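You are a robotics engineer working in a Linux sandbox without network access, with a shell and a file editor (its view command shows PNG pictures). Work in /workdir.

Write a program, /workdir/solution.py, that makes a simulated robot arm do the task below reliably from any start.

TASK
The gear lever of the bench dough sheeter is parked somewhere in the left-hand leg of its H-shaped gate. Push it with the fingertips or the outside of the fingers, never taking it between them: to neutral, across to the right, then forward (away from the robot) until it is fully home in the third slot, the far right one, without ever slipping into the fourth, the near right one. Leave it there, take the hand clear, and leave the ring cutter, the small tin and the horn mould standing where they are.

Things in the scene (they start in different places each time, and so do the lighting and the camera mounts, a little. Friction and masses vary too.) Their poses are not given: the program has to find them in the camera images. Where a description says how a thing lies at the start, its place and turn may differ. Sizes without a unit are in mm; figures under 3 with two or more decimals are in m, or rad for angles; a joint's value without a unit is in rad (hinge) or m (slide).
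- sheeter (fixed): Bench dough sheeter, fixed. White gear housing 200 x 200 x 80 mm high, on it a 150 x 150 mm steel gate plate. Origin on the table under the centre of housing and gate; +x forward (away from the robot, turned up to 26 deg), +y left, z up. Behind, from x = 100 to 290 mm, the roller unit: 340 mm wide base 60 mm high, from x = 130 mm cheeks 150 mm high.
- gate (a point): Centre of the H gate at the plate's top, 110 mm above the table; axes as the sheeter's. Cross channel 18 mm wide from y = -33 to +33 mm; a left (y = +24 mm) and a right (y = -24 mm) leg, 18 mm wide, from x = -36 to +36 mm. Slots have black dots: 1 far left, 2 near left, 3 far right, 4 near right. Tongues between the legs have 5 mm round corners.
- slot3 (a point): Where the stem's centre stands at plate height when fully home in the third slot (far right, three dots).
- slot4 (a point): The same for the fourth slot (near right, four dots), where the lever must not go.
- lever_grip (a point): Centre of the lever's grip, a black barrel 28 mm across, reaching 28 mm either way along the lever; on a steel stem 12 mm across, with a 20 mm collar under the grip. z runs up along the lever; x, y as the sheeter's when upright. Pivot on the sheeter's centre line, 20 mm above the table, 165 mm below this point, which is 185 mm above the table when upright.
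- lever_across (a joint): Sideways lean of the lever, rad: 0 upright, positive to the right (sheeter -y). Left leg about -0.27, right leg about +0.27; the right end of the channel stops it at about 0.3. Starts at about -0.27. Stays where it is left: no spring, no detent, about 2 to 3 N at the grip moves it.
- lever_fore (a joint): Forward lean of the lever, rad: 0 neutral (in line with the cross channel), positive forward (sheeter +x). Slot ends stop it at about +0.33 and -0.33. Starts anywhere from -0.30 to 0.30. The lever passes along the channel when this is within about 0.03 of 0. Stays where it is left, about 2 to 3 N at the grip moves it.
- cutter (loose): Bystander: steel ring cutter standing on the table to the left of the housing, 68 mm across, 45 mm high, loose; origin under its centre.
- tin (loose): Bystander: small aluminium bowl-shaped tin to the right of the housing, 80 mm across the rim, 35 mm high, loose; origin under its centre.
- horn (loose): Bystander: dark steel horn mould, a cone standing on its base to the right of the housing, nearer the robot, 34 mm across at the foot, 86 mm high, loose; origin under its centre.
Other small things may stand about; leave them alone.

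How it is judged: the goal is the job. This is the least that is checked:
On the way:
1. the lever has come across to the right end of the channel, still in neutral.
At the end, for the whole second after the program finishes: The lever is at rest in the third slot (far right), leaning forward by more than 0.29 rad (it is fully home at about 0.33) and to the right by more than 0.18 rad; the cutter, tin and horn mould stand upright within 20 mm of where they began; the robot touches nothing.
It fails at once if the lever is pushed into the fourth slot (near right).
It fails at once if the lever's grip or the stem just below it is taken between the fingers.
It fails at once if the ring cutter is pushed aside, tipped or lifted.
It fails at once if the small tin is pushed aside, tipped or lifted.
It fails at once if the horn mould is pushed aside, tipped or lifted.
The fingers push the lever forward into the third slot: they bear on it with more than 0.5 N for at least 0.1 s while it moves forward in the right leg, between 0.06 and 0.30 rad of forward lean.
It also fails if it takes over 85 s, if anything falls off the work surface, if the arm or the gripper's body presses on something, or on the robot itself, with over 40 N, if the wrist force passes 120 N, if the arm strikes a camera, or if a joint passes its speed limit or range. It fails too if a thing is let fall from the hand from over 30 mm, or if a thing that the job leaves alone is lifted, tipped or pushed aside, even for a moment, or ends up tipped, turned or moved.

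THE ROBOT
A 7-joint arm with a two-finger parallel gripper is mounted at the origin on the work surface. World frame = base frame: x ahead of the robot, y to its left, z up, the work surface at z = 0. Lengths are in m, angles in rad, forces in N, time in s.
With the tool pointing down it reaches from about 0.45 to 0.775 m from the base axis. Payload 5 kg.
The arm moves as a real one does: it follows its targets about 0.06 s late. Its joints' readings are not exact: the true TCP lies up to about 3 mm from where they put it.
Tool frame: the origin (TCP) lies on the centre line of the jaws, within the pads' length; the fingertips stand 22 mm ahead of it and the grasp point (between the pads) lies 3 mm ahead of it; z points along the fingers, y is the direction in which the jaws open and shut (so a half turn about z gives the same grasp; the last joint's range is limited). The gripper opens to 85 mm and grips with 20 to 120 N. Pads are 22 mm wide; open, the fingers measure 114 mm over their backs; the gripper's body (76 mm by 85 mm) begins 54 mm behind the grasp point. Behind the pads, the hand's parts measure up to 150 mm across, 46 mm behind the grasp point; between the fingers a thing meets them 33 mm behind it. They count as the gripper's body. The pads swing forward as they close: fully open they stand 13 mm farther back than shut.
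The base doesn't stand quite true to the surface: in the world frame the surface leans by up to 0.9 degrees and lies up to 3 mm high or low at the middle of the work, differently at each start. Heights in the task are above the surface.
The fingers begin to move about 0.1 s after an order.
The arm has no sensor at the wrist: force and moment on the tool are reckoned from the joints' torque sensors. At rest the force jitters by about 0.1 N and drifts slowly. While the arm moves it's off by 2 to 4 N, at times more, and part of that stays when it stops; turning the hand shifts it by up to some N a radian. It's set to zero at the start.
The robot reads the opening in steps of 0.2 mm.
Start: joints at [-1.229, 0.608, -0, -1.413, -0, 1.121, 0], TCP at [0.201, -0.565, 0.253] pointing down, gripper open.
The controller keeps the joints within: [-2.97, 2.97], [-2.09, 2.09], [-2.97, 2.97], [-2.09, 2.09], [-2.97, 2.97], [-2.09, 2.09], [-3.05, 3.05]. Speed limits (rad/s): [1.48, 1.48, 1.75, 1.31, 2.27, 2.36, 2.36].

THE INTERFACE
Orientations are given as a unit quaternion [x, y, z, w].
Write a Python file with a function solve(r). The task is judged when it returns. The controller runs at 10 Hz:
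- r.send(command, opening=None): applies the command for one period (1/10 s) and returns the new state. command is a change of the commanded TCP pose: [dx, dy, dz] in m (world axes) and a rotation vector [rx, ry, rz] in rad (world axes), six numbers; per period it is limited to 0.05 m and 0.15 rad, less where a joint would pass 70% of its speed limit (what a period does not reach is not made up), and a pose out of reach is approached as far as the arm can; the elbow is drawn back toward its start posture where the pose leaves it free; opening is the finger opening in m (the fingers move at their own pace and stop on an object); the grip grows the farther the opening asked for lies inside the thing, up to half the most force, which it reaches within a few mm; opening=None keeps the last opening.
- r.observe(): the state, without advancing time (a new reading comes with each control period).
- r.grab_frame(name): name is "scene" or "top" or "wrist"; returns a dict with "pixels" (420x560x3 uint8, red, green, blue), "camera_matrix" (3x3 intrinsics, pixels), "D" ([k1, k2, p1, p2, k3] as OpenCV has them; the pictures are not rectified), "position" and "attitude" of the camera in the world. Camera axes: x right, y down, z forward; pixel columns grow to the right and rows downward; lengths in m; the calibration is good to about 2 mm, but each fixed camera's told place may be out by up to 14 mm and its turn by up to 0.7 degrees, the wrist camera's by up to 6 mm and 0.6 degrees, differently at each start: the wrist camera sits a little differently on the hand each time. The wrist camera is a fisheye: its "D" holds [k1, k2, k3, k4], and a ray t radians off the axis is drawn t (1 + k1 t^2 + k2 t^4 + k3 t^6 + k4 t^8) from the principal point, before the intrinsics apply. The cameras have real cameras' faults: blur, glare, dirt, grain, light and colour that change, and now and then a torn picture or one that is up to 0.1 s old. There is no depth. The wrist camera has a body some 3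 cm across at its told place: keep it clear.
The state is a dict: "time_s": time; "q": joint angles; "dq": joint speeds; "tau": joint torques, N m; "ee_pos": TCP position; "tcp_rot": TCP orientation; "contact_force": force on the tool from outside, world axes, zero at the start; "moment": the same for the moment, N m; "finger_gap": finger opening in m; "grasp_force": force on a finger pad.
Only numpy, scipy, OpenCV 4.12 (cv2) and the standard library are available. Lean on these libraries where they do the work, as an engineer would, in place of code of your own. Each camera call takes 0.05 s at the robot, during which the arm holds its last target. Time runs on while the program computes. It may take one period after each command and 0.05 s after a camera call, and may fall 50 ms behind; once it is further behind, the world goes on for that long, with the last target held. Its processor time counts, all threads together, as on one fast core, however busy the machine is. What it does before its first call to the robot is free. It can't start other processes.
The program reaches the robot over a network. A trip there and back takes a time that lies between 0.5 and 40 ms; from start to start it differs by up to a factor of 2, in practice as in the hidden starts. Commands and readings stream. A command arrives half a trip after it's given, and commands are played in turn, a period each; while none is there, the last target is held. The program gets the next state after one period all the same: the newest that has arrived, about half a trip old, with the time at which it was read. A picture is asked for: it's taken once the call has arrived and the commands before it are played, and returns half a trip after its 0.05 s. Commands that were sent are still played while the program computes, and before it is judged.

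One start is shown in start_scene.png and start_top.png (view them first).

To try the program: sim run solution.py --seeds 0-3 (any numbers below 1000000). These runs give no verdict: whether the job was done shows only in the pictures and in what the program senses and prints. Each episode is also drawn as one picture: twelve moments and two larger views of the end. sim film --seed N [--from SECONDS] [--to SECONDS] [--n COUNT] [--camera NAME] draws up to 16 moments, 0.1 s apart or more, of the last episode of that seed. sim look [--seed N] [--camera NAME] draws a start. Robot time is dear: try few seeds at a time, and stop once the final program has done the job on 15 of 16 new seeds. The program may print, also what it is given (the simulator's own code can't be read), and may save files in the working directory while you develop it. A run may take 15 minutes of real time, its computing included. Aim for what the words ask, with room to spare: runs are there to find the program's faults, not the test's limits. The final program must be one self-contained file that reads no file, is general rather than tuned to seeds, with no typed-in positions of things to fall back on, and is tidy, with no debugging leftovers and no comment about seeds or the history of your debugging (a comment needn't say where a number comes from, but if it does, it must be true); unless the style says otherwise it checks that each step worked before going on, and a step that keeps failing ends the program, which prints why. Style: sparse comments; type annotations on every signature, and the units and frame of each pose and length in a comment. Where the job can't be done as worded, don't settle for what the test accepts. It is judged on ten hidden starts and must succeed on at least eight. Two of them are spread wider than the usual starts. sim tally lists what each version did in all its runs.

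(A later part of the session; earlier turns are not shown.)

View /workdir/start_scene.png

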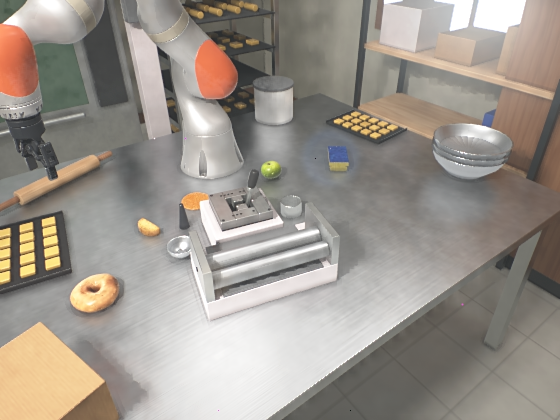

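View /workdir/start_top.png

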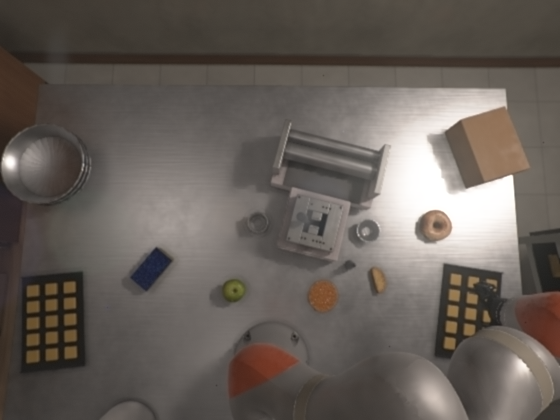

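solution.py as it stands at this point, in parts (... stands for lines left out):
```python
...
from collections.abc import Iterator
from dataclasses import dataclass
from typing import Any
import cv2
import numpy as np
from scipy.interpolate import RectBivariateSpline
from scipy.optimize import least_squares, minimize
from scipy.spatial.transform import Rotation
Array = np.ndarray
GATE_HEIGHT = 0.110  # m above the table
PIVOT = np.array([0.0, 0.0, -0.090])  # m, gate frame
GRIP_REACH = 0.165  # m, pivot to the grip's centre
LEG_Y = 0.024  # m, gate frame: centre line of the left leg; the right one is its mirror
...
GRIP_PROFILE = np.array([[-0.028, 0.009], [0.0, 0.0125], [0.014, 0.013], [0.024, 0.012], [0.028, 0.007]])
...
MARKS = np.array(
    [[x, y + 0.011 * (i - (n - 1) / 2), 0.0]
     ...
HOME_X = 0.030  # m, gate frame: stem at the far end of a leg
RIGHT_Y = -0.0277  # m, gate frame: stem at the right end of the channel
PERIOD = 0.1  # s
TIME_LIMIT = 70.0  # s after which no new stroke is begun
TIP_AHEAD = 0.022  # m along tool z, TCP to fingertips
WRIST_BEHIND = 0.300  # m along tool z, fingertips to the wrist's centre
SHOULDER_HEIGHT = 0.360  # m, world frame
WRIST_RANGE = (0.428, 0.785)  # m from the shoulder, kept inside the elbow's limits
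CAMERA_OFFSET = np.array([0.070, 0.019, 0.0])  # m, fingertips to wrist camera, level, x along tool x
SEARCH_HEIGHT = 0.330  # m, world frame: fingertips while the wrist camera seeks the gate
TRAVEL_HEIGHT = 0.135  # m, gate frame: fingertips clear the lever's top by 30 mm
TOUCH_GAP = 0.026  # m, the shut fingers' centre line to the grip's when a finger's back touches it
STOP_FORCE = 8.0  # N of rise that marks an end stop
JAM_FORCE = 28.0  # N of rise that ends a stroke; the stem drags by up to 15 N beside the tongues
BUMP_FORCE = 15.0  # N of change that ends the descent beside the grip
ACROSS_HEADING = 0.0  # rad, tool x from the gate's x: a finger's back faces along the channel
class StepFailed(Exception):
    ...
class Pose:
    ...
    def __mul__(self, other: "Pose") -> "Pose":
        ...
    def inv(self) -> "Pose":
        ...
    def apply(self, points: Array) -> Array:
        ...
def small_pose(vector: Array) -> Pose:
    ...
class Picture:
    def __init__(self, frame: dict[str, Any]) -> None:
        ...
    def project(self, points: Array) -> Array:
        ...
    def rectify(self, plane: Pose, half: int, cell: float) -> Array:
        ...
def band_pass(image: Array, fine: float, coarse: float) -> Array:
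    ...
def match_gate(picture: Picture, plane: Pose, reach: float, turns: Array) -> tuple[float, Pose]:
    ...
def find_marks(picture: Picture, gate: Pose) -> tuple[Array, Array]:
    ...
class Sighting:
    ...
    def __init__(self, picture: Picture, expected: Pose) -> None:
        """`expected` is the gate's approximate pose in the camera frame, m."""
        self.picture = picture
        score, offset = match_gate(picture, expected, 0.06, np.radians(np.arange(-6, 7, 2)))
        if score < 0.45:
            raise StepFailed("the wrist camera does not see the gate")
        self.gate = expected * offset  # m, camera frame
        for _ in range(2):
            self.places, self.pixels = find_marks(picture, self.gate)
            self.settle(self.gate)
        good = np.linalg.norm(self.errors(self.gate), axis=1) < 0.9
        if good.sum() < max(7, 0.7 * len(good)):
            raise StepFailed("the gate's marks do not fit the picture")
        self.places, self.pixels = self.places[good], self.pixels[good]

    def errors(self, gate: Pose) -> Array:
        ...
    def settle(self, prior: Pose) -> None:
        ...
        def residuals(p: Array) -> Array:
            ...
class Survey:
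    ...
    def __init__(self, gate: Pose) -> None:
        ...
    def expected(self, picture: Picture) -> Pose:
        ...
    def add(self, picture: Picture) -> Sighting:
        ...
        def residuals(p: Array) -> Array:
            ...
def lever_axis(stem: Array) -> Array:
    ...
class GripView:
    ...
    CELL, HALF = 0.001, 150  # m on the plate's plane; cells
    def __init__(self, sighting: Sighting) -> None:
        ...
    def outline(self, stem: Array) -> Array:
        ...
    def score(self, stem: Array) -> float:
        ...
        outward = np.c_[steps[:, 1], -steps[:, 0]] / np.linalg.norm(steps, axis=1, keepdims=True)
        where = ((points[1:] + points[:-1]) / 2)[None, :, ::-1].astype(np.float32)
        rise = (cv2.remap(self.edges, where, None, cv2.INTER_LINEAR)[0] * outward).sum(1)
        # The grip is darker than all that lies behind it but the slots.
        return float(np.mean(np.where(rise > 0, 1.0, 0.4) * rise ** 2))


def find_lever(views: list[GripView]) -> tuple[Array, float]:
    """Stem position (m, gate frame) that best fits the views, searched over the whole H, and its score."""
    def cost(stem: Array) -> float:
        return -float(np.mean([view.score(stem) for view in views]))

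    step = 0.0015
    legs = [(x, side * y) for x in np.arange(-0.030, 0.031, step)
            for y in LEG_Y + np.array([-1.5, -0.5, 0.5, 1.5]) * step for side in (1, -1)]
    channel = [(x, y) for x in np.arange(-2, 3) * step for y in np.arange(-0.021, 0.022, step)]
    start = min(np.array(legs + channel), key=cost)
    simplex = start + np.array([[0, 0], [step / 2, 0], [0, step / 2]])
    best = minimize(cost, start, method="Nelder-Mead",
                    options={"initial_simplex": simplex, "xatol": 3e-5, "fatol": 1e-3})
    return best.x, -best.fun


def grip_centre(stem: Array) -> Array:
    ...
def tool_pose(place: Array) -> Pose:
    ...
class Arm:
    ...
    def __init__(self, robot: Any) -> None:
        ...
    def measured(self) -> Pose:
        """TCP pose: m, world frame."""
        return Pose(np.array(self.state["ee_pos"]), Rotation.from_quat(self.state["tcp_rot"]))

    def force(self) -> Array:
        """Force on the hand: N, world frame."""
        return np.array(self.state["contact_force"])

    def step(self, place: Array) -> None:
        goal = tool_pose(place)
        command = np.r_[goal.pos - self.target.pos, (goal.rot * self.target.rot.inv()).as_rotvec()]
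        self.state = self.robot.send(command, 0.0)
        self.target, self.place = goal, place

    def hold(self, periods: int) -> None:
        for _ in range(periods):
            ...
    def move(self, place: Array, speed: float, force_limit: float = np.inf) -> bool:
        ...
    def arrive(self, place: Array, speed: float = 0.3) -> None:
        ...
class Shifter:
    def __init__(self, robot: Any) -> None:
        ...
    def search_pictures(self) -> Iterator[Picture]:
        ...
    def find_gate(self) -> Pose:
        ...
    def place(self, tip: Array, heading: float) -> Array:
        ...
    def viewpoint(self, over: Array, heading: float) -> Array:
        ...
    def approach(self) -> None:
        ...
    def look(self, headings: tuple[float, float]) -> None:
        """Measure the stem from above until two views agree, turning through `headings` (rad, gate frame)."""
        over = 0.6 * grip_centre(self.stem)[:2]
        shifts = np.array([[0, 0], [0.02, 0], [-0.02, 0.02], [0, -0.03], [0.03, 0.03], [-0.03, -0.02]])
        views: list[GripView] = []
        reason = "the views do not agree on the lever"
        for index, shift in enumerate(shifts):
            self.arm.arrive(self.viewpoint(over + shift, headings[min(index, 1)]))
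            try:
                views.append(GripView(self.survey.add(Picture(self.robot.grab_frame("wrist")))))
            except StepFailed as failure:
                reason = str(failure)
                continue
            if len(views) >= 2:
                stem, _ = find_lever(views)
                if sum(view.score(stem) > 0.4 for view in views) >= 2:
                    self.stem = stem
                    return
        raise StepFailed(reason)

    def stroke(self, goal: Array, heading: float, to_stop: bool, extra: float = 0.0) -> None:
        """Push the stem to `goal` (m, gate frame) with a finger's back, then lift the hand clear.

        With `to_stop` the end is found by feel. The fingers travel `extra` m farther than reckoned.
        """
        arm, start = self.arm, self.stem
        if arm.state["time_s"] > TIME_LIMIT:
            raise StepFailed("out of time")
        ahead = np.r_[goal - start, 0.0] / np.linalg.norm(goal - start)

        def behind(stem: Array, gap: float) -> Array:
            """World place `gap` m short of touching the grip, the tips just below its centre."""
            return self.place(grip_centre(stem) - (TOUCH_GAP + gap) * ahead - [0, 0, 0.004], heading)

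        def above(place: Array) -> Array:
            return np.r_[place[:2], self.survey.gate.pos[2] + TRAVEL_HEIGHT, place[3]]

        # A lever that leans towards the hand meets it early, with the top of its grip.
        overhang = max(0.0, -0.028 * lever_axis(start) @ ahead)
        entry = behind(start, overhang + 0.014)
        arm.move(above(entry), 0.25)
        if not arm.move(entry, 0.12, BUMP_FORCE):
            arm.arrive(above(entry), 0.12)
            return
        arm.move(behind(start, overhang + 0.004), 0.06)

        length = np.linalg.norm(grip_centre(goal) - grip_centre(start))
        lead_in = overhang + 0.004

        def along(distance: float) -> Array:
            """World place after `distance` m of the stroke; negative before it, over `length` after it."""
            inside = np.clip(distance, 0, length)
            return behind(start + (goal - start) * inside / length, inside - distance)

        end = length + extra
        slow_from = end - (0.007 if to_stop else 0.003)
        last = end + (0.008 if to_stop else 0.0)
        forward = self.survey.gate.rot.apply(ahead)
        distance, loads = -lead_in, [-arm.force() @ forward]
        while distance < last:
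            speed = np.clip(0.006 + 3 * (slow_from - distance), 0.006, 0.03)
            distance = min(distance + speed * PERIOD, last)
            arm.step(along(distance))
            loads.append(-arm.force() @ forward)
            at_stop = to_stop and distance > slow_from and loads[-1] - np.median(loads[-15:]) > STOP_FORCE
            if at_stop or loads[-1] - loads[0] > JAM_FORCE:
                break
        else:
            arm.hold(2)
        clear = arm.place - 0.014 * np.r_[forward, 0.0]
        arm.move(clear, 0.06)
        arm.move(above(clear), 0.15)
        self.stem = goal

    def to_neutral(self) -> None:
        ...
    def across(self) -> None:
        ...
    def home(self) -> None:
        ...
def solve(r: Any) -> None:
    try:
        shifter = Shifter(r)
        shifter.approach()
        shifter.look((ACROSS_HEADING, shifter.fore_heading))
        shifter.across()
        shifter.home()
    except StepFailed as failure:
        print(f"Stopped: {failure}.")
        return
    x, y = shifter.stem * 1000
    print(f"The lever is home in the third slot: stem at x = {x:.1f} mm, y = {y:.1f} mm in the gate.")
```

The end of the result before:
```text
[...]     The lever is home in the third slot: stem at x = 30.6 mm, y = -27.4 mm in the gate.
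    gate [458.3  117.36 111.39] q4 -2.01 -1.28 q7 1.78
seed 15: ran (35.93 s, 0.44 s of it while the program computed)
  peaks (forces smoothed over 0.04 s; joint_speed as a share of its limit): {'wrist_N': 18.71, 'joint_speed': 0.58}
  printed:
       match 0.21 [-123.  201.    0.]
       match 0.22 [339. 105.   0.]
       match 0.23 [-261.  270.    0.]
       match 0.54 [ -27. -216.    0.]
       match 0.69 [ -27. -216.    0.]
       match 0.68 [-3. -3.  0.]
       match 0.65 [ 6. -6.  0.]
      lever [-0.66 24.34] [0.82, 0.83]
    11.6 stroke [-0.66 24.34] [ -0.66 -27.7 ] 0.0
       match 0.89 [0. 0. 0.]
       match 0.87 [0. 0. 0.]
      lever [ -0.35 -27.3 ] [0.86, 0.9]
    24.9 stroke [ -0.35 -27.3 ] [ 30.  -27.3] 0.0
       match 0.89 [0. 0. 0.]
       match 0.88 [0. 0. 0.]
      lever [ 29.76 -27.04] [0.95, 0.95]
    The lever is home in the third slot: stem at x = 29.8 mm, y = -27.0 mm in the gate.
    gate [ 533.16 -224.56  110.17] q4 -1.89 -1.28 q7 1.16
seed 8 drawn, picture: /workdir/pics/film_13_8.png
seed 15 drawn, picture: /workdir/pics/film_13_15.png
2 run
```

```bash
cd /workdir; python3 -c "
import pickle,cv2,numpy as np
L=pickle.load(open('data/r_533_-224.pkl','rb'));W=[f['pixels'][60:340,150:430,::-1] for f in L['frames'] if f['name']=='wrist']
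W=[cv2.resize(w,None,fx=1.7,fy=1.7) for w in W];cv2.imwrite('v.png',np.vstack([np.hstack(W[:4]),np.hstack(W[4:8])]))"
```

View /workdir/v.png

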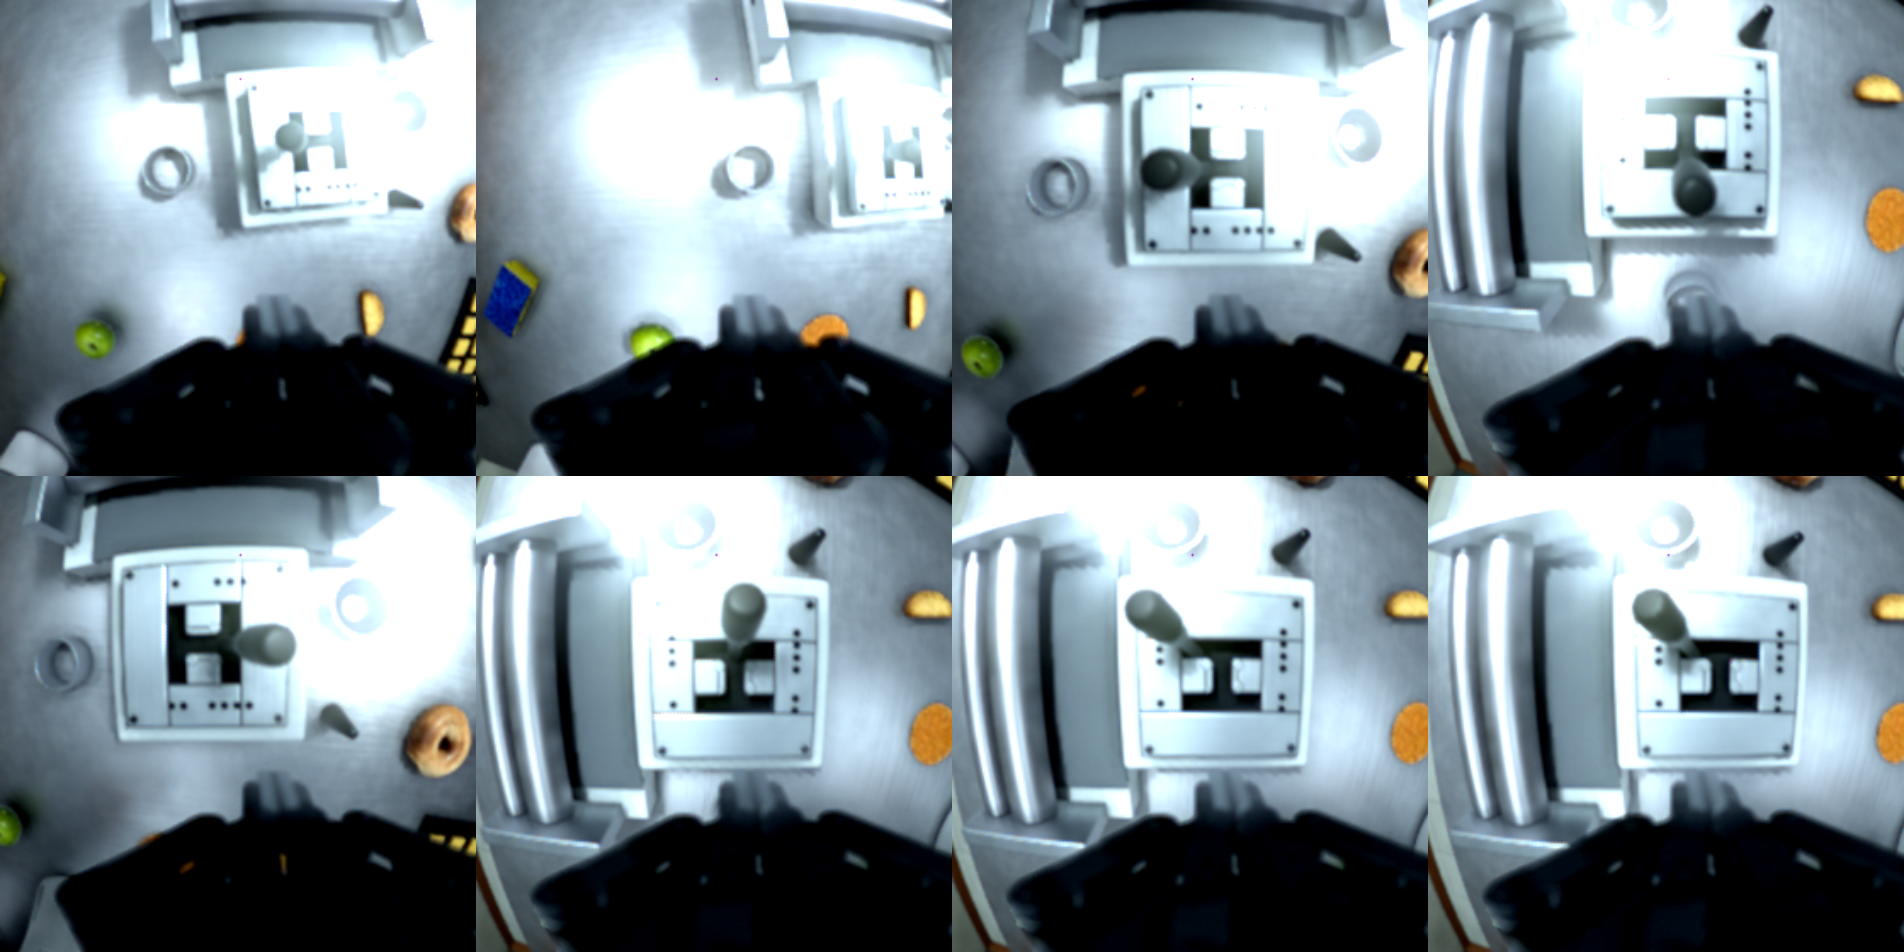

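```bash
cd /workdir; python3 - <<'E'
s=open('solution.py').read()
def rp(a,b):
    global s
    assert a in s,a
    s=s.replace(a,b)
rp('''        over = 0.6 * grip_centre(self.stem)[:2]
        shifts = np.array([[0, 0], [0.02, 0], [-0.02, 0.02], [0, -0.03], [0.03, 0.03], [-0.03, -0.02]])
''','''        over = 0.6 * grip_centre(self.stem)[:2]
        # m, gate frame; the later ones are wide, to get out of a glare.
        shifts = np.array([[0, 0], [0.02, 0], [-0.04, 0.04], [0.04, -0.05], [0.04, 0.05], [-0.04, -0.05]])
''')
rp('for index, shift in enumerate(shifts):','for shift in shifts:')
rp('headings[min(index, 1)]','headings[min(len(views), 1)]')
rp('stem, _ = find_lever(views)','stem = find_lever(views)')
rp('-> tuple[Array, float]:\n    """Stem position (m, gate frame) that best fits the views, searched over the whole H, and its score."""','-> Array:\n    """Stem position (m, gate frame) that best fits the views, searched over the whole H."""')
rp('''    best = minimize(cost, start, method="Nelder-Mead",
                    options={"initial_simplex": simplex, "xatol": 3e-5, "fatol": 1e-3})
    return best.x, -best.fun''','''    return minimize(cost, start, method="Nelder-Mead",
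                    options={"initial_simplex": simplex, "xatol": 3e-5, "fatol": 1e-3}).x''')
rp('''                    self.stem = stem
                    return
''','''                    self.stem = stem
                    print(f"{self.arm.state['time_s']:.1f} s: stem seen at x = {stem[0] * 1000:.1f} mm, "
                          f"y = {stem[1] * 1000:.1f} mm in the gate.")
                    return
''')
rp('''    x, y = shifter.stem * 1000
    print(f"The lever is home in the third slot: stem at x = {x:.1f} mm, y = {y:.1f} mm in the gate.")''','''    print("The lever is home in the third slot and the hand is clear.")''')
rp('''        self.stem = goal

''','''        self.stem = goal  # only aims the next look

''')
rp('''    def step(self, place: Array) -> None:
''','''    def step(self, place: Array) -> None:
        """Command a world place (m, rad) for one period, with the fingers shut."""
''')
rp('''            return np.r_[place[:2], self.survey''','''            """The world place (m, rad) raised to the travel height."""
            return np.r_[place[:2], self.survey''')
rp('''        self.pixels = self.places[good], self.pixels[good]''','''XX''') if 0 else None
open('solution.py','w').write(s)
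E
sed -n 225,460p solution.py; sim run solution.py --seeds 101-108
```

```text
        slope = np.dstack(np.gradient(flat))
        self.edges = slope / np.sqrt((slope ** 2).sum(2, keepdims=True) + 0.025 ** 2)

    def outline(self, stem: Array) -> Array:
        """Evenly spaced (row, column) points round the grip as cast on the plate; stem in m."""
        axis = lever_axis(stem)
        side = np.array([axis[2], 0, -axis[0]]) / np.hypot(axis[0], axis[2])
        turn = np.linspace(0, 2 * np.pi, 32, endpoint=False)[:, None]
        ring = np.cos(turn) * side + np.sin(turn) * np.cross(axis, side)
        along, radius = GRIP_PROFILE.T[..., None, None]
        rays = (PIVOT + (GRIP_REACH + along) * axis + radius * ring).reshape(-1, 3) - self.eye
        cast = (self.eye[:2] - rays[:, :2] * self.eye[2] / rays[:, 2:]) / self.CELL + self.HALF
        hull = cv2.convexHull(cast.astype(np.float32))[:, 0]
        hull = np.vstack([hull, hull[:1]])
        arc = np.r_[0, np.cumsum(np.linalg.norm(np.diff(hull, axis=0), axis=1))]
        even = np.linspace(0, arc[-1], 65)
        return np.c_[np.interp(even, arc, hull[:, 0]), np.interp(even, arc, hull[:, 1])]

    def score(self, stem: Array) -> float:
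        """About 1 for sharp edges all round the outline, near 0 for none; stem in m."""
        points = self.outline(stem)
        steps = np.diff(points, axis=0)
        outward = np.c_[steps[:, 1], -steps[:, 0]] / np.linalg.norm(steps, axis=1, keepdims=True)
        where = ((points[1:] + points[:-1]) / 2)[None, :, ::-1].astype(np.float32)
        rise = (cv2.remap(self.edges, where, None, cv2.INTER_LINEAR)[0] * outward).sum(1)
        # The grip is darker than all that lies behind it but the slots.
        return float(np.mean(np.where(rise > 0, 1.0, 0.4) * rise ** 2))


def find_lever(views: list[GripView]) -> Array:
    """Stem position (m, gate frame) that best fits the views, searched over the whole H."""
    def cost(stem: Array) -> float:
        return -float(np.mean([view.score(stem) for view in views]))

    step = 0.0015
    legs = [(x, side * y) for x in np.arange(-0.030, 0.031, step)
            for y in LEG_Y + np.array([-1.5, -0.5, 0.5, 1.5]) * step for side in (1, -1)]
    channel = [(x, y) for x in np.arange(-2, 3) * step for y in np.arange(-0.021, 0.022, step)]
    start = min(np.array(legs + channel), key=cost)
    simplex = start + np.array([[0, 0], [step / 2, 0], [0, step / 2]])
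    return minimize(cost, start, method="Nelder-Mead",
                    options={"initial_simplex": simplex, "xatol": 3e-5, "fatol": 1e-3}).x


def grip_centre(stem: Array) -> Array:
    """Centre of the grip, m in the gate frame, for a stem position in m."""
    return PIVOT + GRIP_REACH * lever_axis(stem)


def tool_pose(place: Array) -> Pose:
    """TCP pose (m, world frame) for a place: fingertip x, y, z (m, world frame) and heading (rad).

    The hand points down, and leans only as far as the elbow's range demands.
    """
    tip, heading = place[:3], place[3]
    radius, drop = np.hypot(*tip[:2]), SHOULDER_HEIGHT - tip[2]
    span = np.hypot(radius, drop)
    wrist = np.clip(np.hypot(radius, WRIST_BEHIND - drop), *WRIST_RANGE)
    cosine = (span ** 2 + WRIST_BEHIND ** 2 - wrist ** 2) / (2 * span * WRIST_BEHIND)
    lean = np.arccos(cosine) - np.arctan2(radius, drop)
    rot = (Rotation.from_rotvec(lean * np.array([-tip[1], tip[0], 0]) / radius)
           * Rotation.from_euler("xz", [np.pi, heading]))
    return Pose(tip - rot.apply([0, 0, TIP_AHEAD]), rot)


class Arm:
    """Moves the shut hand between places (fingertips in m and heading in rad, world frame)."""

    def __init__(self, robot: Any) -> None:
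        self.robot = robot
        self.state = robot.observe()
        self.target = self.measured()  # commanded TCP pose: m, world frame
        x_axis = self.target.rot.apply([1, 0, 0])
        self.place = np.r_[self.target.apply(np.array([0, 0, TIP_AHEAD])), np.arctan2(x_axis[1], x_axis[0])]

    def measured(self) -> Pose:
        """TCP pose: m, world frame."""
        return Pose(np.array(self.state["ee_pos"]), Rotation.from_quat(self.state["tcp_rot"]))

    def force(self) -> Array:
        """Force on the hand: N, world frame."""
        return np.array(self.state["contact_force"])

    def step(self, place: Array) -> None:
        """Command a world place (m, rad) for one period, with the fingers shut."""
        goal = tool_pose(place)
        command = np.r_[goal.pos - self.target.pos, (goal.rot * self.target.rot.inv()).as_rotvec()]
        self.state = self.robot.send(command, 0.0)
        self.target, self.place = goal, place

    def hold(self, periods: int) -> None:
        for _ in range(periods):
            self.step(self.place)

    def move(self, place: Array, speed: float, force_limit: float = np.inf) -> bool:
        """Ease along a line at up to `speed` m/s; False if the force changed by `force_limit` N."""
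        start, change, unloaded = self.place, place - self.place, self.force()
        length = np.linalg.norm(change[:3])
        duration = max(np.pi / 2 * max(length / speed, abs(change[3]) / 1.3), np.sqrt(8 * length))
        for phase in np.linspace(0, np.pi, int(duration / PERIOD) + 2)[1:]:
            self.step(start + change * (1 - np.cos(phase)) / 2)
            if np.linalg.norm(self.force() - unloaded) > force_limit:
                return False
        return True

    def arrive(self, place: Array, speed: float = 0.3) -> None:
        """Move through free space at up to `speed` m/s, come to rest and confirm the pose."""
        for _ in range(3):
            self.move(place, speed)
            self.hold(3)
            error = self.measured().inv() * self.target
            if np.linalg.norm(error.pos) < 0.001 and error.rot.magnitude() < 0.005:
                return
            self.hold(3)
            self.target = self.measured()
        raise StepFailed("the arm does not reach its target")


class Shifter:
    def __init__(self, robot: Any) -> None:
        self.robot = robot
        self.arm = Arm(robot)
        self.survey = Survey(self.find_gate())
        self.stem = np.array([0.0, LEG_Y])  # m, gate frame; measured by look() before any stroke
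        # A finger's back faces along the legs either way round; take the turn that spares the last joint.
        base = self.survey.gate.inv().pos  # m, gate frame
        self.fore_heading = float(np.copysign(np.pi / 2, -base[1]))  # rad, tool x from the gate's x

    def search_pictures(self) -> Iterator[Picture]:
        """Pictures of the bench: from the fixed cameras, then from the wrist held high above it."""
        for name in ("top", "top", "scene"):
            yield Picture(self.robot.grab_frame(name))
            self.arm.hold(2)
        self.arm.move(np.r_[self.arm.place[:2], SEARCH_HEIGHT, self.arm.place[3]], 0.2)
        for y in (-0.15, 0.0, 0.15):
            self.arm.arrive(np.array([0.43, y, SEARCH_HEIGHT, 0.0]))
            yield Picture(self.robot.grab_frame("wrist"))

    def find_gate(self) -> Pose:
        """Rough gate pose: m, world frame."""
        bench = Pose(np.array([0.56, 0.0, GATE_HEIGHT]), Rotation.identity())  # centre of the search
        for picture in self.search_pictures():
            score, offset = match_gate(picture, picture.camera.inv() * bench, 0.36,
                                       np.radians(np.arange(-39, 40, 3)))
            if score > 0.66:
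                return bench * offset
        raise StepFailed("no camera shows the gate")

    def place(self, tip: Array, heading: float) -> Array:
        """World place for fingertips (m) and a heading (rad) given in the gate frame."""
        gate = self.survey.gate
        return np.r_[gate.apply(tip), gate.rot.as_euler("xyz")[2] + heading]

    def viewpoint(self, over: Array, heading: float) -> Array:
        """World place that puts the wrist camera above `over` (x, y in m, gate frame)."""
        offset = Rotation.from_euler("z", heading).apply(CAMERA_OFFSET)
        return self.place(np.r_[over, TRAVEL_HEIGHT] - offset, heading)

    def approach(self) -> None:
        goal = self.viewpoint(np.zeros(2), ACROSS_HEADING) + np.array([0, 0, 0.03, 0])
        self.arm.move(np.r_[self.arm.place[:2], goal[2], self.arm.place[3]], 0.2)
        self.arm.arrive(goal, 0.35)

    def look(self, headings: tuple[float, float]) -> None:
        """Measure the stem from above until two views agree, turning through `headings` (rad, gate frame)."""
        over = 0.6 * grip_centre(self.stem)[:2]
        # m, gate frame; the later ones are wide, to get out of a glare.
        shifts = np.array([[0, 0], [0.02, 0], [-0.04, 0.04], [0.04, -0.05], [0.04, 0.05], [-0.04, -0.05]])
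        views: list[GripView] = []
        reason = "the views do not agree on the lever"
        for shift in shifts:
            self.arm.arrive(self.viewpoint(over + shift, headings[min(len(views), 1)]))
            try:
                views.append(GripView(self.survey.add(Picture(self.robot.grab_frame("wrist")))))
            except StepFailed as failure:
                reason = str(failure)
                continue
            if len(views) >= 2:
                stem = find_lever(views)
                if sum(view.score(stem) > 0.4 for view in views) >= 2:
                    self.stem = stem
                    print(f"{self.arm.state['time_s']:.1f} s: stem seen at x = {stem[0] * 1000:.1f} mm, "
                          f"y = {stem[1] * 1000:.1f} mm in the gate.")
                    return
        raise StepFailed(reason)

    def stroke(self, goal: Array, heading: float, to_stop: bool, extra: float = 0.0) -> None:
        """Push the stem to `goal` (m, gate frame) with a finger's back, then lift the hand clear.

        With `to_stop` the end is found by feel. The fingers travel `extra` m farther than reckoned.
        """
        arm, start = self.arm, self.stem
        if arm.state["time_s"] > TIME_LIMIT:
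            raise StepFailed("out of time")
        ahead = np.r_[goal - start, 0.0] / np.linalg.norm(goal - start)

        def behind(stem: Array, gap: float) -> Array:
            """World place `gap` m short of touching the grip, the tips just below its centre."""
            return self.place(grip_centre(stem) - (TOUCH_GAP + gap) * ahead - [0, 0, 0.004], heading)

        def above(place: Array) -> Array:
            """The world place (m, rad) raised to the travel height."""
            return np.r_[place[:2], self.survey.gate.pos[2] + TRAVEL_HEIGHT, place[3]]

        # A lever that leans towards the hand meets it early, with the top of its grip.
        overhang = max(0.0, -0.028 * lever_axis(start) @ ahead)
        entry = behind(start, overhang + 0.014)
        arm.move(above(entry), 0.25)
        if not arm.move(entry, 0.12, BUMP_FORCE):
            arm.arrive(above(entry), 0.12)
            return
        arm.move(behind(start, overhang + 0.004), 0.06)

        length = np.linalg.norm(grip_centre(goal) - grip_centre(start))
        lead_in = overhang + 0.004

        def along(distance: float) -> Array:
            """World place after `distance` m of the stroke; negative before it, over `length` after it."""
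            inside = np.clip(distance, 0, length)
            return behind(start + (goal - start) * inside / length, inside - distance)

        end = length + extra
        slow_from = end - (0.007 if to_stop else 0.003)
        last = end + (0.008 if to_stop else 0.0)
        forward = self.survey.gate.rot.apply(ahead)
        distance, loads = -lead_in, [-arm.force() @ forward]
        while distance < last:
            speed = np.clip(0.006 + 3 * (slow_from - distance), 0.006, 0.03)
            distance = min(distance + speed * PERIOD, last)
            arm.step(along(distance))
            loads.append(-arm.force() @ forward)
            at_stop = to_stop and distance > slow_from and loads[-1] - np.median(loads[-15:]) > STOP_FORCE
            if at_stop or loads[-1] - loads[0] > JAM_FORCE:
                break
        else:
            arm.hold(2)
seed 101: ran (37.53 s, 0.55 s of it while the program computed)
  peaks (forces smoothed over 0.04 s; joint_speed as a share of its limit): {'wrist_N': 17.91, 'joint_speed': 0.57}
  printed:
    6.4 s: stem seen at x = -8.6 mm, y = 25.6 mm in the gate.
    14.8 s: stem seen at x = 0.6 mm, y = 25.6 mm in the gate.
    27.0 s: stem seen at x = 1.0 mm, y = -27.3 mm in the gate.
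    36.0 s: stem seen at x = 30.2 mm, y = -27.5 mm in the gate.
    The lever is home in the third slot and the hand is clear.
seed 102: ran (38.58 s, 0.56 s of it while the program computed)
  peaks (forces smoothed over 0.04 s; joint_speed as a share of its limit): {'wrist_N': 20.13, 'joint_speed': 0.57}
  printed:
    7.4 s: stem seen at x = -10.4 mm, y = 25.6 mm in the gate.
    16.0 s: stem seen at x = 0.6 mm, y = 25.7 mm in the gate.
    28.1 s: stem seen at x = 0.5 mm, y = -27.4 mm in the gate.
    37.1 s: stem seen at x = 30.3 mm, y = -27.3 mm in the gate.
    The lever is home in the third slot and the hand is clear.
seed 103: ran (37.44 s, 0.54 s of it while the program computed)
  peaks (forces smoothed over 0.04 s; joint_speed as a share of its limit): {'wrist_N': 18.53, 'joint_speed': 0.58}
  printed:
    6.6 s: stem seen at x = -4.5 mm, y = 25.4 mm in the gate.
    14.7 s: stem seen at x = 0.6 mm, y = 25.1 mm in the gate.
    26.9 s: stem seen at x = 0.7 mm, y = -27.7 mm in the gate.
    35.9 s: stem seen at x = 30.4 mm, y = -28.0 mm in the gate.
    The lever is home in the third slot and the hand is clear.
seed 104: ran (38.25 s, 0.55 s of it while the program computed)
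  peaks (forces smoothed over 0.04 s; joint_speed as a share of its limit): {'wrist_N': 16.81, 'joint_speed': 0.57}
  printed:
    6.9 s: stem seen at x = -4.9 mm, y = 25.1 mm in the gate.
    15.0 s: stem seen at x = 0.4 mm, y = 25.5 mm in the gate.
    27.4 s: stem seen at x = 0.0 mm, y = -26.8 mm in the gate.
    36.7 s: stem seen at x = 29.9 mm, y = -26.2 mm in the gate.
    The lever is home in the third slot and the hand is clear.
seed 105: ran (31.95 s, 0.42 s of it while the program computed)
  peaks (forces smoothed over 0.04 s; joint_speed as a share of its limit): {'wrist_N': 19.81, 'joint_speed': 0.57}
  printed:
    8.1 s: stem seen at x = -0.1 mm, y = 24.8 mm in the gate.
    21.2 s: stem seen at x = -0.1 mm, y = -27.4 mm in the gate.
    30.4 s: stem seen at x = 30.1 mm, y = -27.1 mm in the gate.
    The lever is home in the third slot and the hand is clear.
seed 106: ran (37.32 s, 0.54 s of it while the program computed)
  peaks (forces smoothed over 0.04 s; joint_speed as a share of its limit): {'wrist_N': 14.69, 'joint_speed': 0.58}
  printed:
    6.3 s: stem seen at x = -5.7 mm, y = 24.2 mm in the gate.
    14.5 s: stem seen at x = 0.9 mm, y = 24.4 mm in the gate.
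    26.7 s: stem seen at x = 0.8 mm, y = -27.9 mm in the gate.
    35.8 s: stem seen at x = 29.9 mm, y = -27.4 mm in the gate.
    The lever is home in the third slot and the hand is clear.
seed 107: ran (37.84 s, 0.56 s of it while the program computed)
  peaks (forces smoothed over 0.04 s; joint_speed as a share of its limit): {'wrist_N': 19.53, 'joint_speed': 0.62}
  printed:
    6.4 s: stem seen at x = -10.4 mm, y = 25.5 mm in the gate.
    15.0 s: stem seen at x = -0.1 mm, y = 25.6 mm in the gate.
    27.1 s: stem seen at x = 0.4 mm, y = -27.6 mm in the gate.
    36.3 s: stem seen at x = 30.5 mm, y = -27.6 mm in the gate.
    The lever is home in the third slot and the hand is clear.
seed 108: ran (37.52 s, 0.55 s of it while the program computed)
  peaks (forces smoothed over 0.04 s; joint_speed as a share of its limit): {'wrist_N': 22.34, 'joint_speed': 0.58}
  printed:
    6.9 s: stem seen at x = 6.2 mm, y = 25.7 mm in the gate.
    15.2 s: stem seen at x = 0.8 mm, y = 25.5 mm in the gate.
    27.2 s: stem seen at x = 1.2 mm, y = -27.7 mm in the gate.
    36.0 s: stem seen at x = 29.7 mm, y = -27.0 mm in the gate.
    The lever is home in the third slot and the hand is clear.
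seed 101 drawn, picture: /workdir/pics/film_21_101.png
seed 102 drawn, picture: /workdir/pics/film_21_102.png
seed 103 drawn, picture: /workdir/pics/film_21_103.png
seed 104 drawn, picture: /workdir/pics/film_21_104.png
seed 105 drawn, picture: /workdir/pics/film_21_105.png
seed 106 drawn, picture: /workdir/pics/film_21_106.png
seed 107 drawn, picture: /workdir/pics/film_21_107.png
seed 108 drawn, picture: /workdir/pics/film_21_108.png
8 run
```

```bash
cd /workdir; sim run solution.py --seeds 109-116 | grep -v drawn; python3 -c "
import cv2,numpy as np,glob
T=[]
for s in range(101,117):
    im=cv2.imread(glob.glob(f'pics/film_*_{s}.png')[0])[675:,:600][90:290,205:425];im=cv2.resize(im,None,fx=2,fy=2,interpolation=cv2.INTER_CUBIC);cv2.putText(im,str(s),(5,25),0,.8,(0,0,255),2);T.append(im)
cv2.imwrite('v.png',np.vstack([np.hstack(T[i:i+4]) for i in range(0,16,4)]))
T=[]
for s in range(101,117):
    im=cv2.imread(glob.glob(f'pics/film_*_{s}.png')[0]);T.append(cv2.resize(np.hstack([im[70:200,70:240],im[520:650,970:1140]]),None,fx=1.4,fy=1.4,interpolation=cv2.INTER_CUBIC))
cv2.imwrite('v2.png',np.vstack([np.hstack(T[i:i+4]) for i in range(0,16,4)]))"; sim tally
```

View /workdir/v.png

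View /workdir/v2.png

```text
seed 109: ran (29.85 s, 0.42 s of it while the program computed)
  peaks (forces smoothed over 0.04 s; joint_speed as a share of its limit): {'wrist_N': 21.14, 'joint_speed': 0.58}
  printed:
    6.1 s: stem seen at x = 1.5 mm, y = 26.1 mm in the gate.
    19.3 s: stem seen at x = 1.9 mm, y = -27.2 mm in the gate.
    28.4 s: stem seen at x = 30.4 mm, y = -27.6 mm in the gate.
    The lever is home in the third slot and the hand is clear.
seed 110: ran (39.8 s, 0.55 s of it while the program computed)
  peaks (forces smoothed over 0.04 s; joint_speed as a share of its limit): {'wrist_N': 16.76, 'joint_speed': 0.56}
  printed:
    7.8 s: stem seen at x = -12.0 mm, y = 25.8 mm in the gate.
    17.0 s: stem seen at x = 0.5 mm, y = 25.9 mm in the gate.
    29.2 s: stem seen at x = 0.7 mm, y = -27.4 mm in the gate.
    38.3 s: stem seen at x = 30.0 mm, y = -27.4 mm in the gate.
    The lever is home in the third slot and the hand is clear.
seed 111: ran (38.0 s, 0.54 s of it while the program computed)
  peaks (forces smoothed over 0.04 s; joint_speed as a share of its limit): {'wrist_N': 20.62, 'joint_speed': 0.59}
  printed:
    6.7 s: stem seen at x = 5.9 mm, y = 25.7 mm in the gate.
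    15.0 s: stem seen at x = -0.1 mm, y = 25.8 mm in the gate.
    27.1 s: stem seen at x = 0.0 mm, y = -27.4 mm in the gate.
    36.5 s: stem seen at x = 30.5 mm, y = -27.1 mm in the gate.
    The lever is home in the third slot and the hand is clear.
seed 112: ran (38.16 s, 0.56 s of it while the program computed)
  peaks (forces smoothed over 0.04 s; joint_speed as a share of its limit): {'wrist_N': 18.32, 'joint_speed': 0.56}
  printed:
    7.2 s: stem seen at x = 3.7 mm, y = 25.0 mm in the gate.
    15.3 s: stem seen at x = 0.1 mm, y = 24.9 mm in the gate.
    27.5 s: stem seen at x = 0.2 mm, y = -27.7 mm in the gate.
    36.6 s: stem seen at x = 29.6 mm, y = -27.3 mm in the gate.
    The lever is home in the third slot and the hand is clear.
seed 113: ran (36.93 s, 0.57 s of it while the program computed)
  peaks (forces smoothed over 0.04 s; joint_speed as a share of its limit): {'wrist_N': 19.18, 'joint_speed': 0.57}
  printed:
    6.1 s: stem seen at x = -4.4 mm, y = 25.5 mm in the gate.
    14.2 s: stem seen at x = 0.7 mm, y = 25.5 mm in the gate.
    26.3 s: stem seen at x = 0.5 mm, y = -27.3 mm in the gate.
    35.4 s: stem seen at x = 30.9 mm, y = -27.6 mm in the gate.
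    The lever is home in the third slot and the hand is clear.
seed 114: ran (37.14 s, 0.55 s of it while the program computed)
  peaks (forces smoothed over 0.04 s; joint_speed as a share of its limit): {'wrist_N': 20.64, 'joint_speed': 0.62}
  printed:
    6.3 s: stem seen at x = -5.6 mm, y = 25.1 mm in the gate.
    14.5 s: stem seen at x = 0.3 mm, y = 25.0 mm in the gate.
    26.5 s: stem seen at x = 0.4 mm, y = -27.6 mm in the gate.
    35.6 s: stem seen at x = 30.1 mm, y = -27.2 mm in the gate.
    The lever is home in the third slot and the hand is clear.
seed 115: ran (37.15 s, 0.57 s of it while the program computed)
  peaks (forces smoothed over 0.04 s; joint_speed as a share of its limit): {'wrist_N': 19.94, 'joint_speed': 0.57}
  printed:
    6.3 s: stem seen at x = 2.6 mm, y = 26.0 mm in the gate.
    14.4 s: stem seen at x = -0.0 mm, y = 25.9 mm in the gate.
    26.5 s: stem seen at x = 0.0 mm, y = -27.6 mm in the gate.
    35.6 s: stem seen at x = 30.1 mm, y = -27.3 mm in the gate.
    The lever is home in the third slot and the hand is clear.
seed 116: ran (38.01 s, 0.55 s of it while the program computed)
  peaks (forces smoothed over 0.04 s; joint_speed as a share of its limit): {'wrist_N': 19.03, 'joint_speed': 0.58}
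  printed:
    7.2 s: stem seen at x = 6.7 mm, y = 24.1 mm in the gate.
    15.5 s: stem seen at x = 0.5 mm, y = 24.5 mm in the gate.
    27.4 s: stem seen at x = 0.6 mm, y = -27.0 mm in the gate.
    36.5 s: stem seen at x = 30.4 mm, y = -27.4 mm in the gate.
    The lever is home in the third slot and the hand is clear.
8 run
version 1, probe.py: 1 runs, on seeds 0; peak wrist force 0 N, highest fall 0 mm, largest shift of a thing to be left alone 0 mm
version 2, probe.py: 2 runs, on seeds 0-1; peak wrist force 2 N, highest fall 0 mm, largest shift of a thing to be left alone 0 mm
version 3, dev.py: 1 runs, on seeds 3; peak wrist force 16 N, highest fall 0 mm, largest shift of a thing to be left alone 0 mm
version 4, dev.py: 4 runs, on seeds 9,11,13,19; peak wrist force 23 N, highest fall 0 mm, largest shift of a thing to be left alone 0 mm
version 5, dev.py: 3 runs, on seeds 6,8,10; peak wrist force 18 N, highest fall 0 mm, largest shift of a thing to be left alone 0 mm
version 6, dev.py: 2 runs, on seeds 8,15; peak wrist force 19 N, highest fall 0 mm, largest shift of a thing to be left alone 0 mm
version 7, solution.py as it stands: 16 runs, on seeds 101-116; peak wrist force 22 N, highest fall 0 mm, largest shift of a thing to be left alone 0 mm
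```

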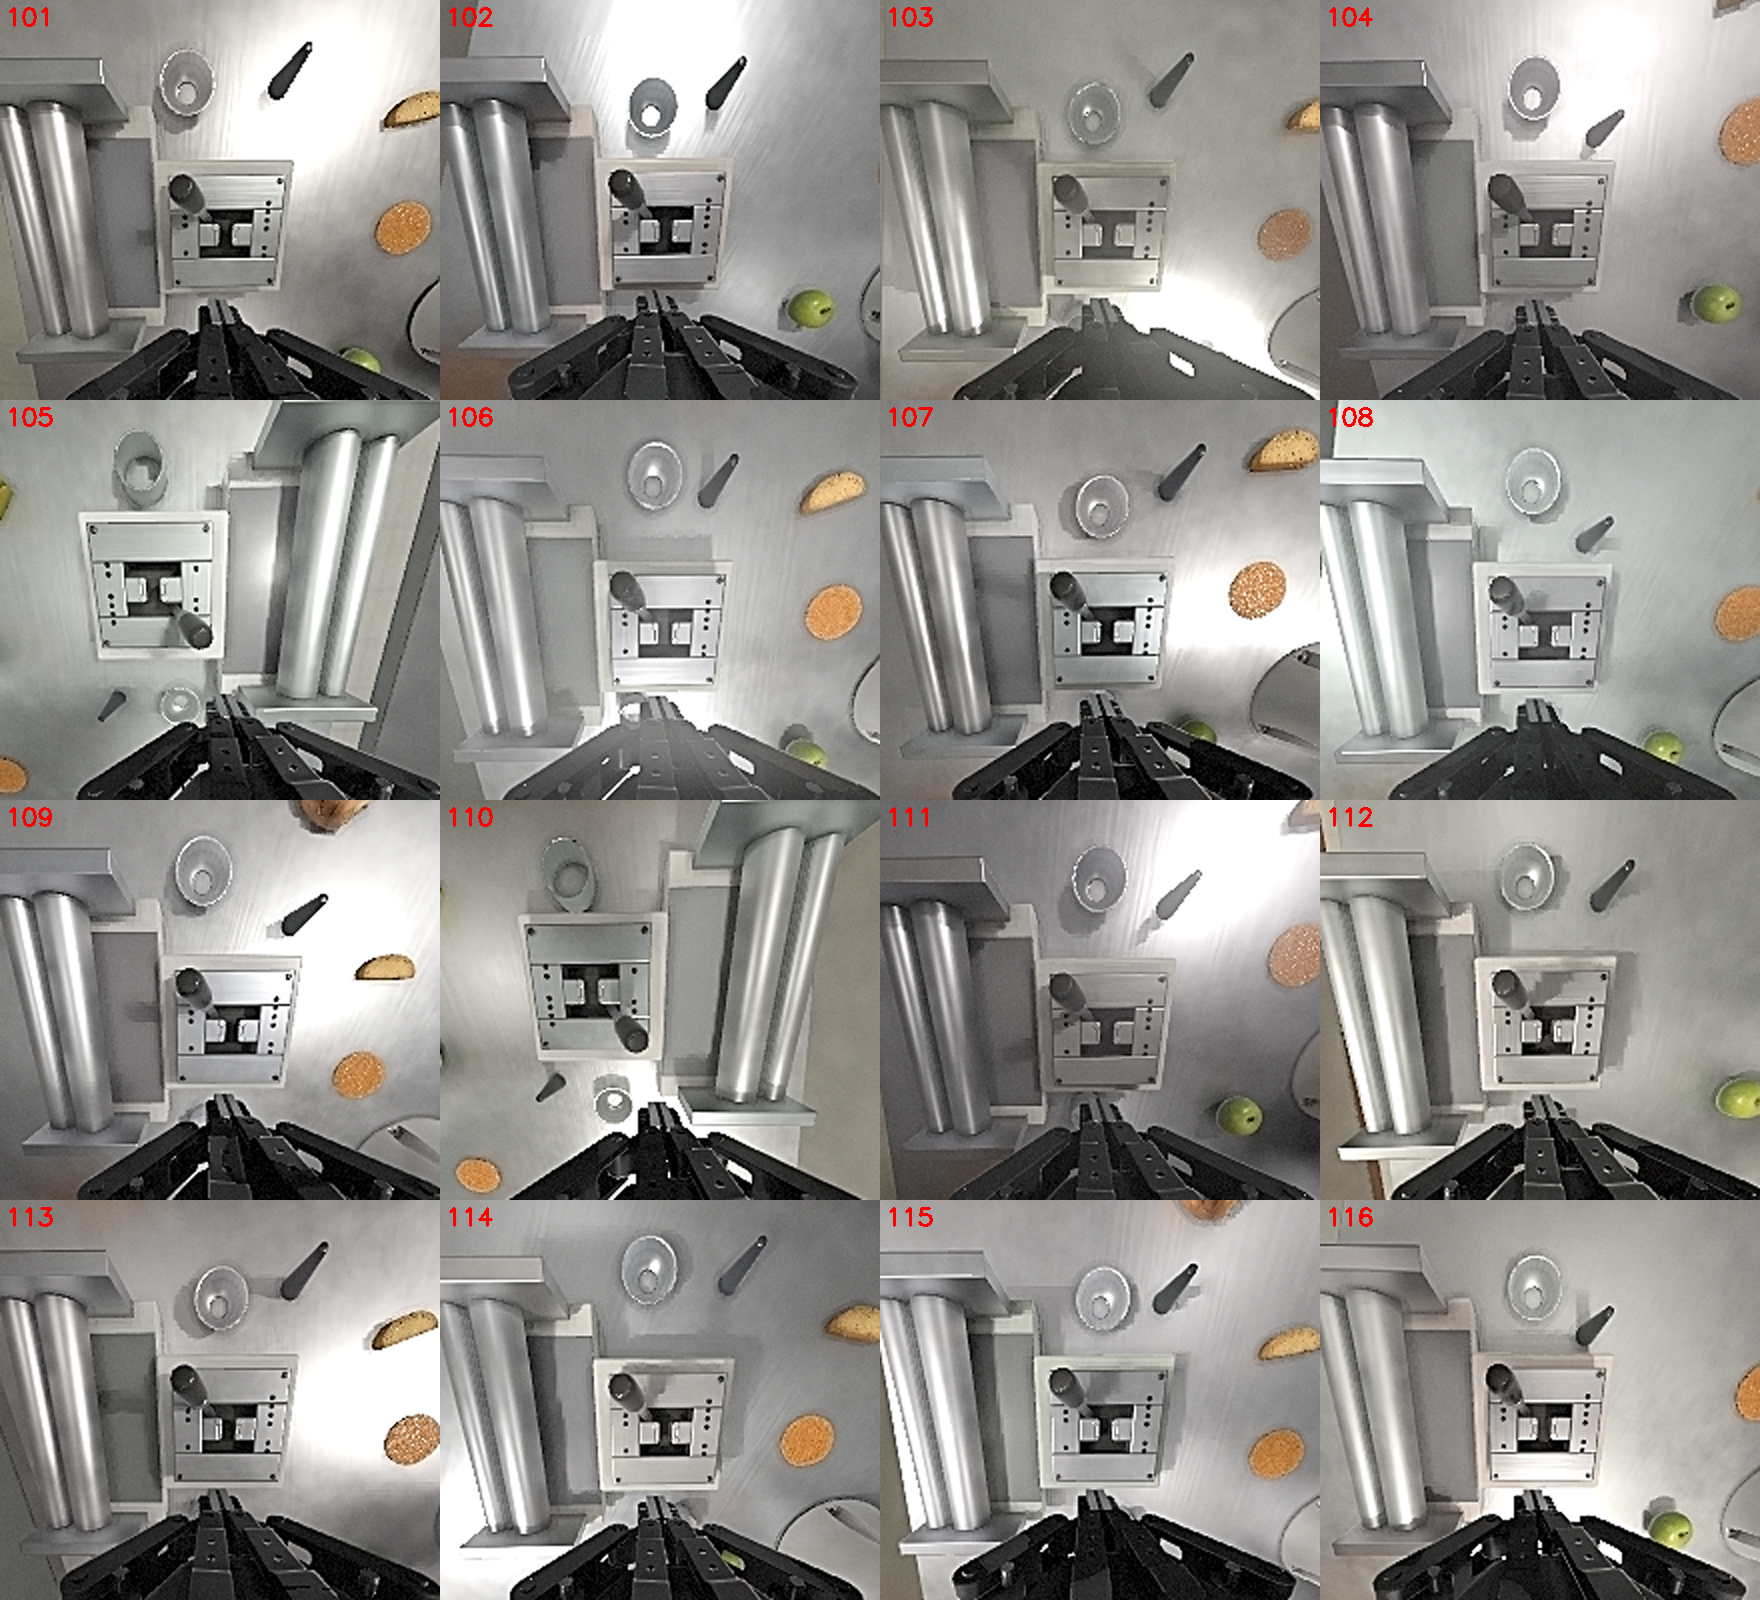

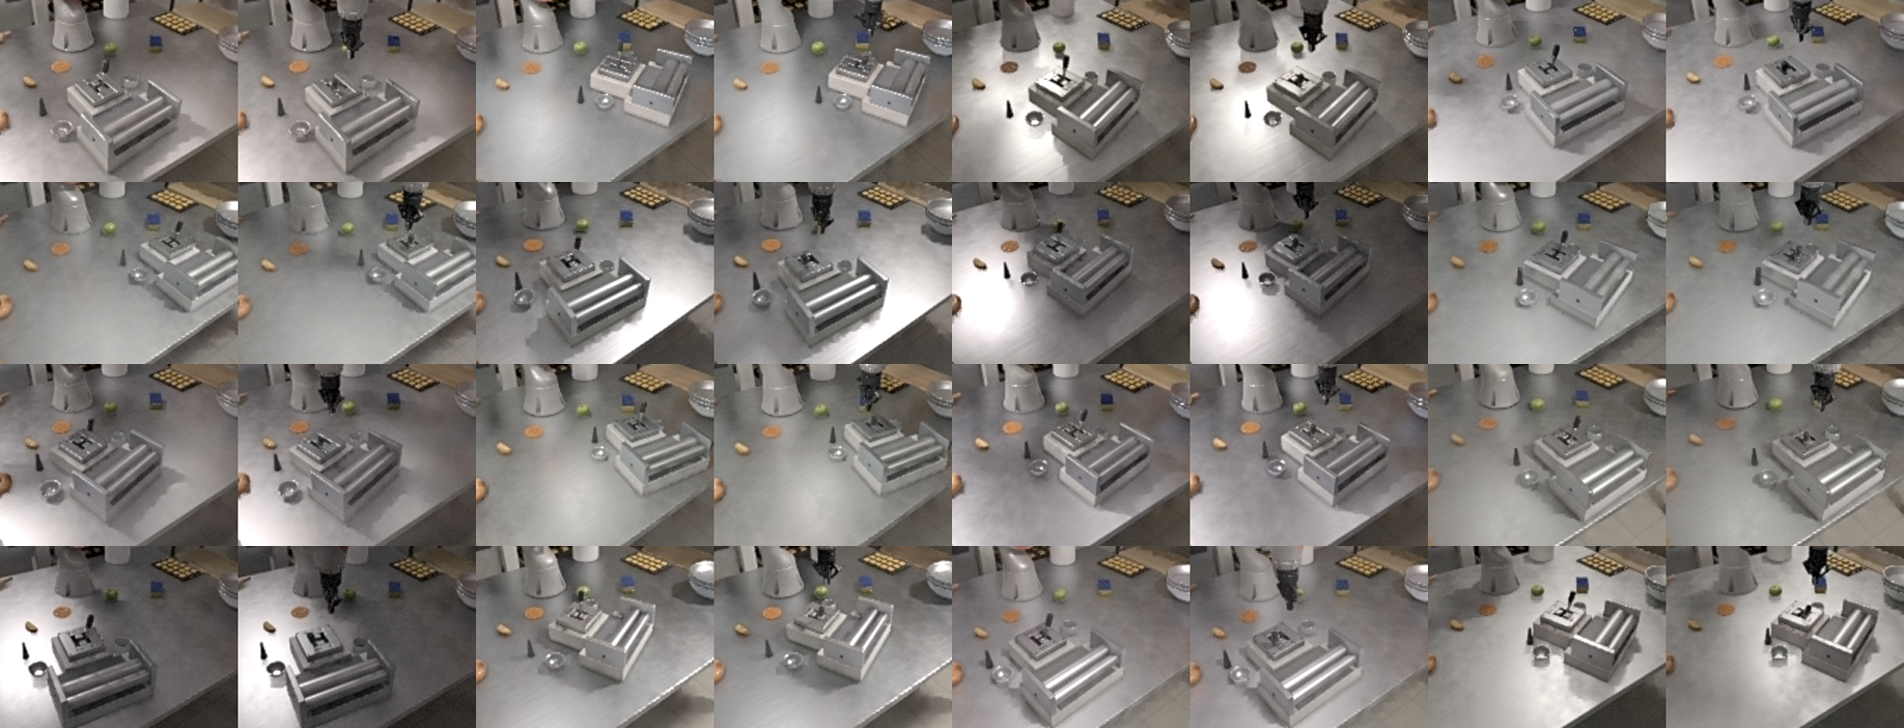

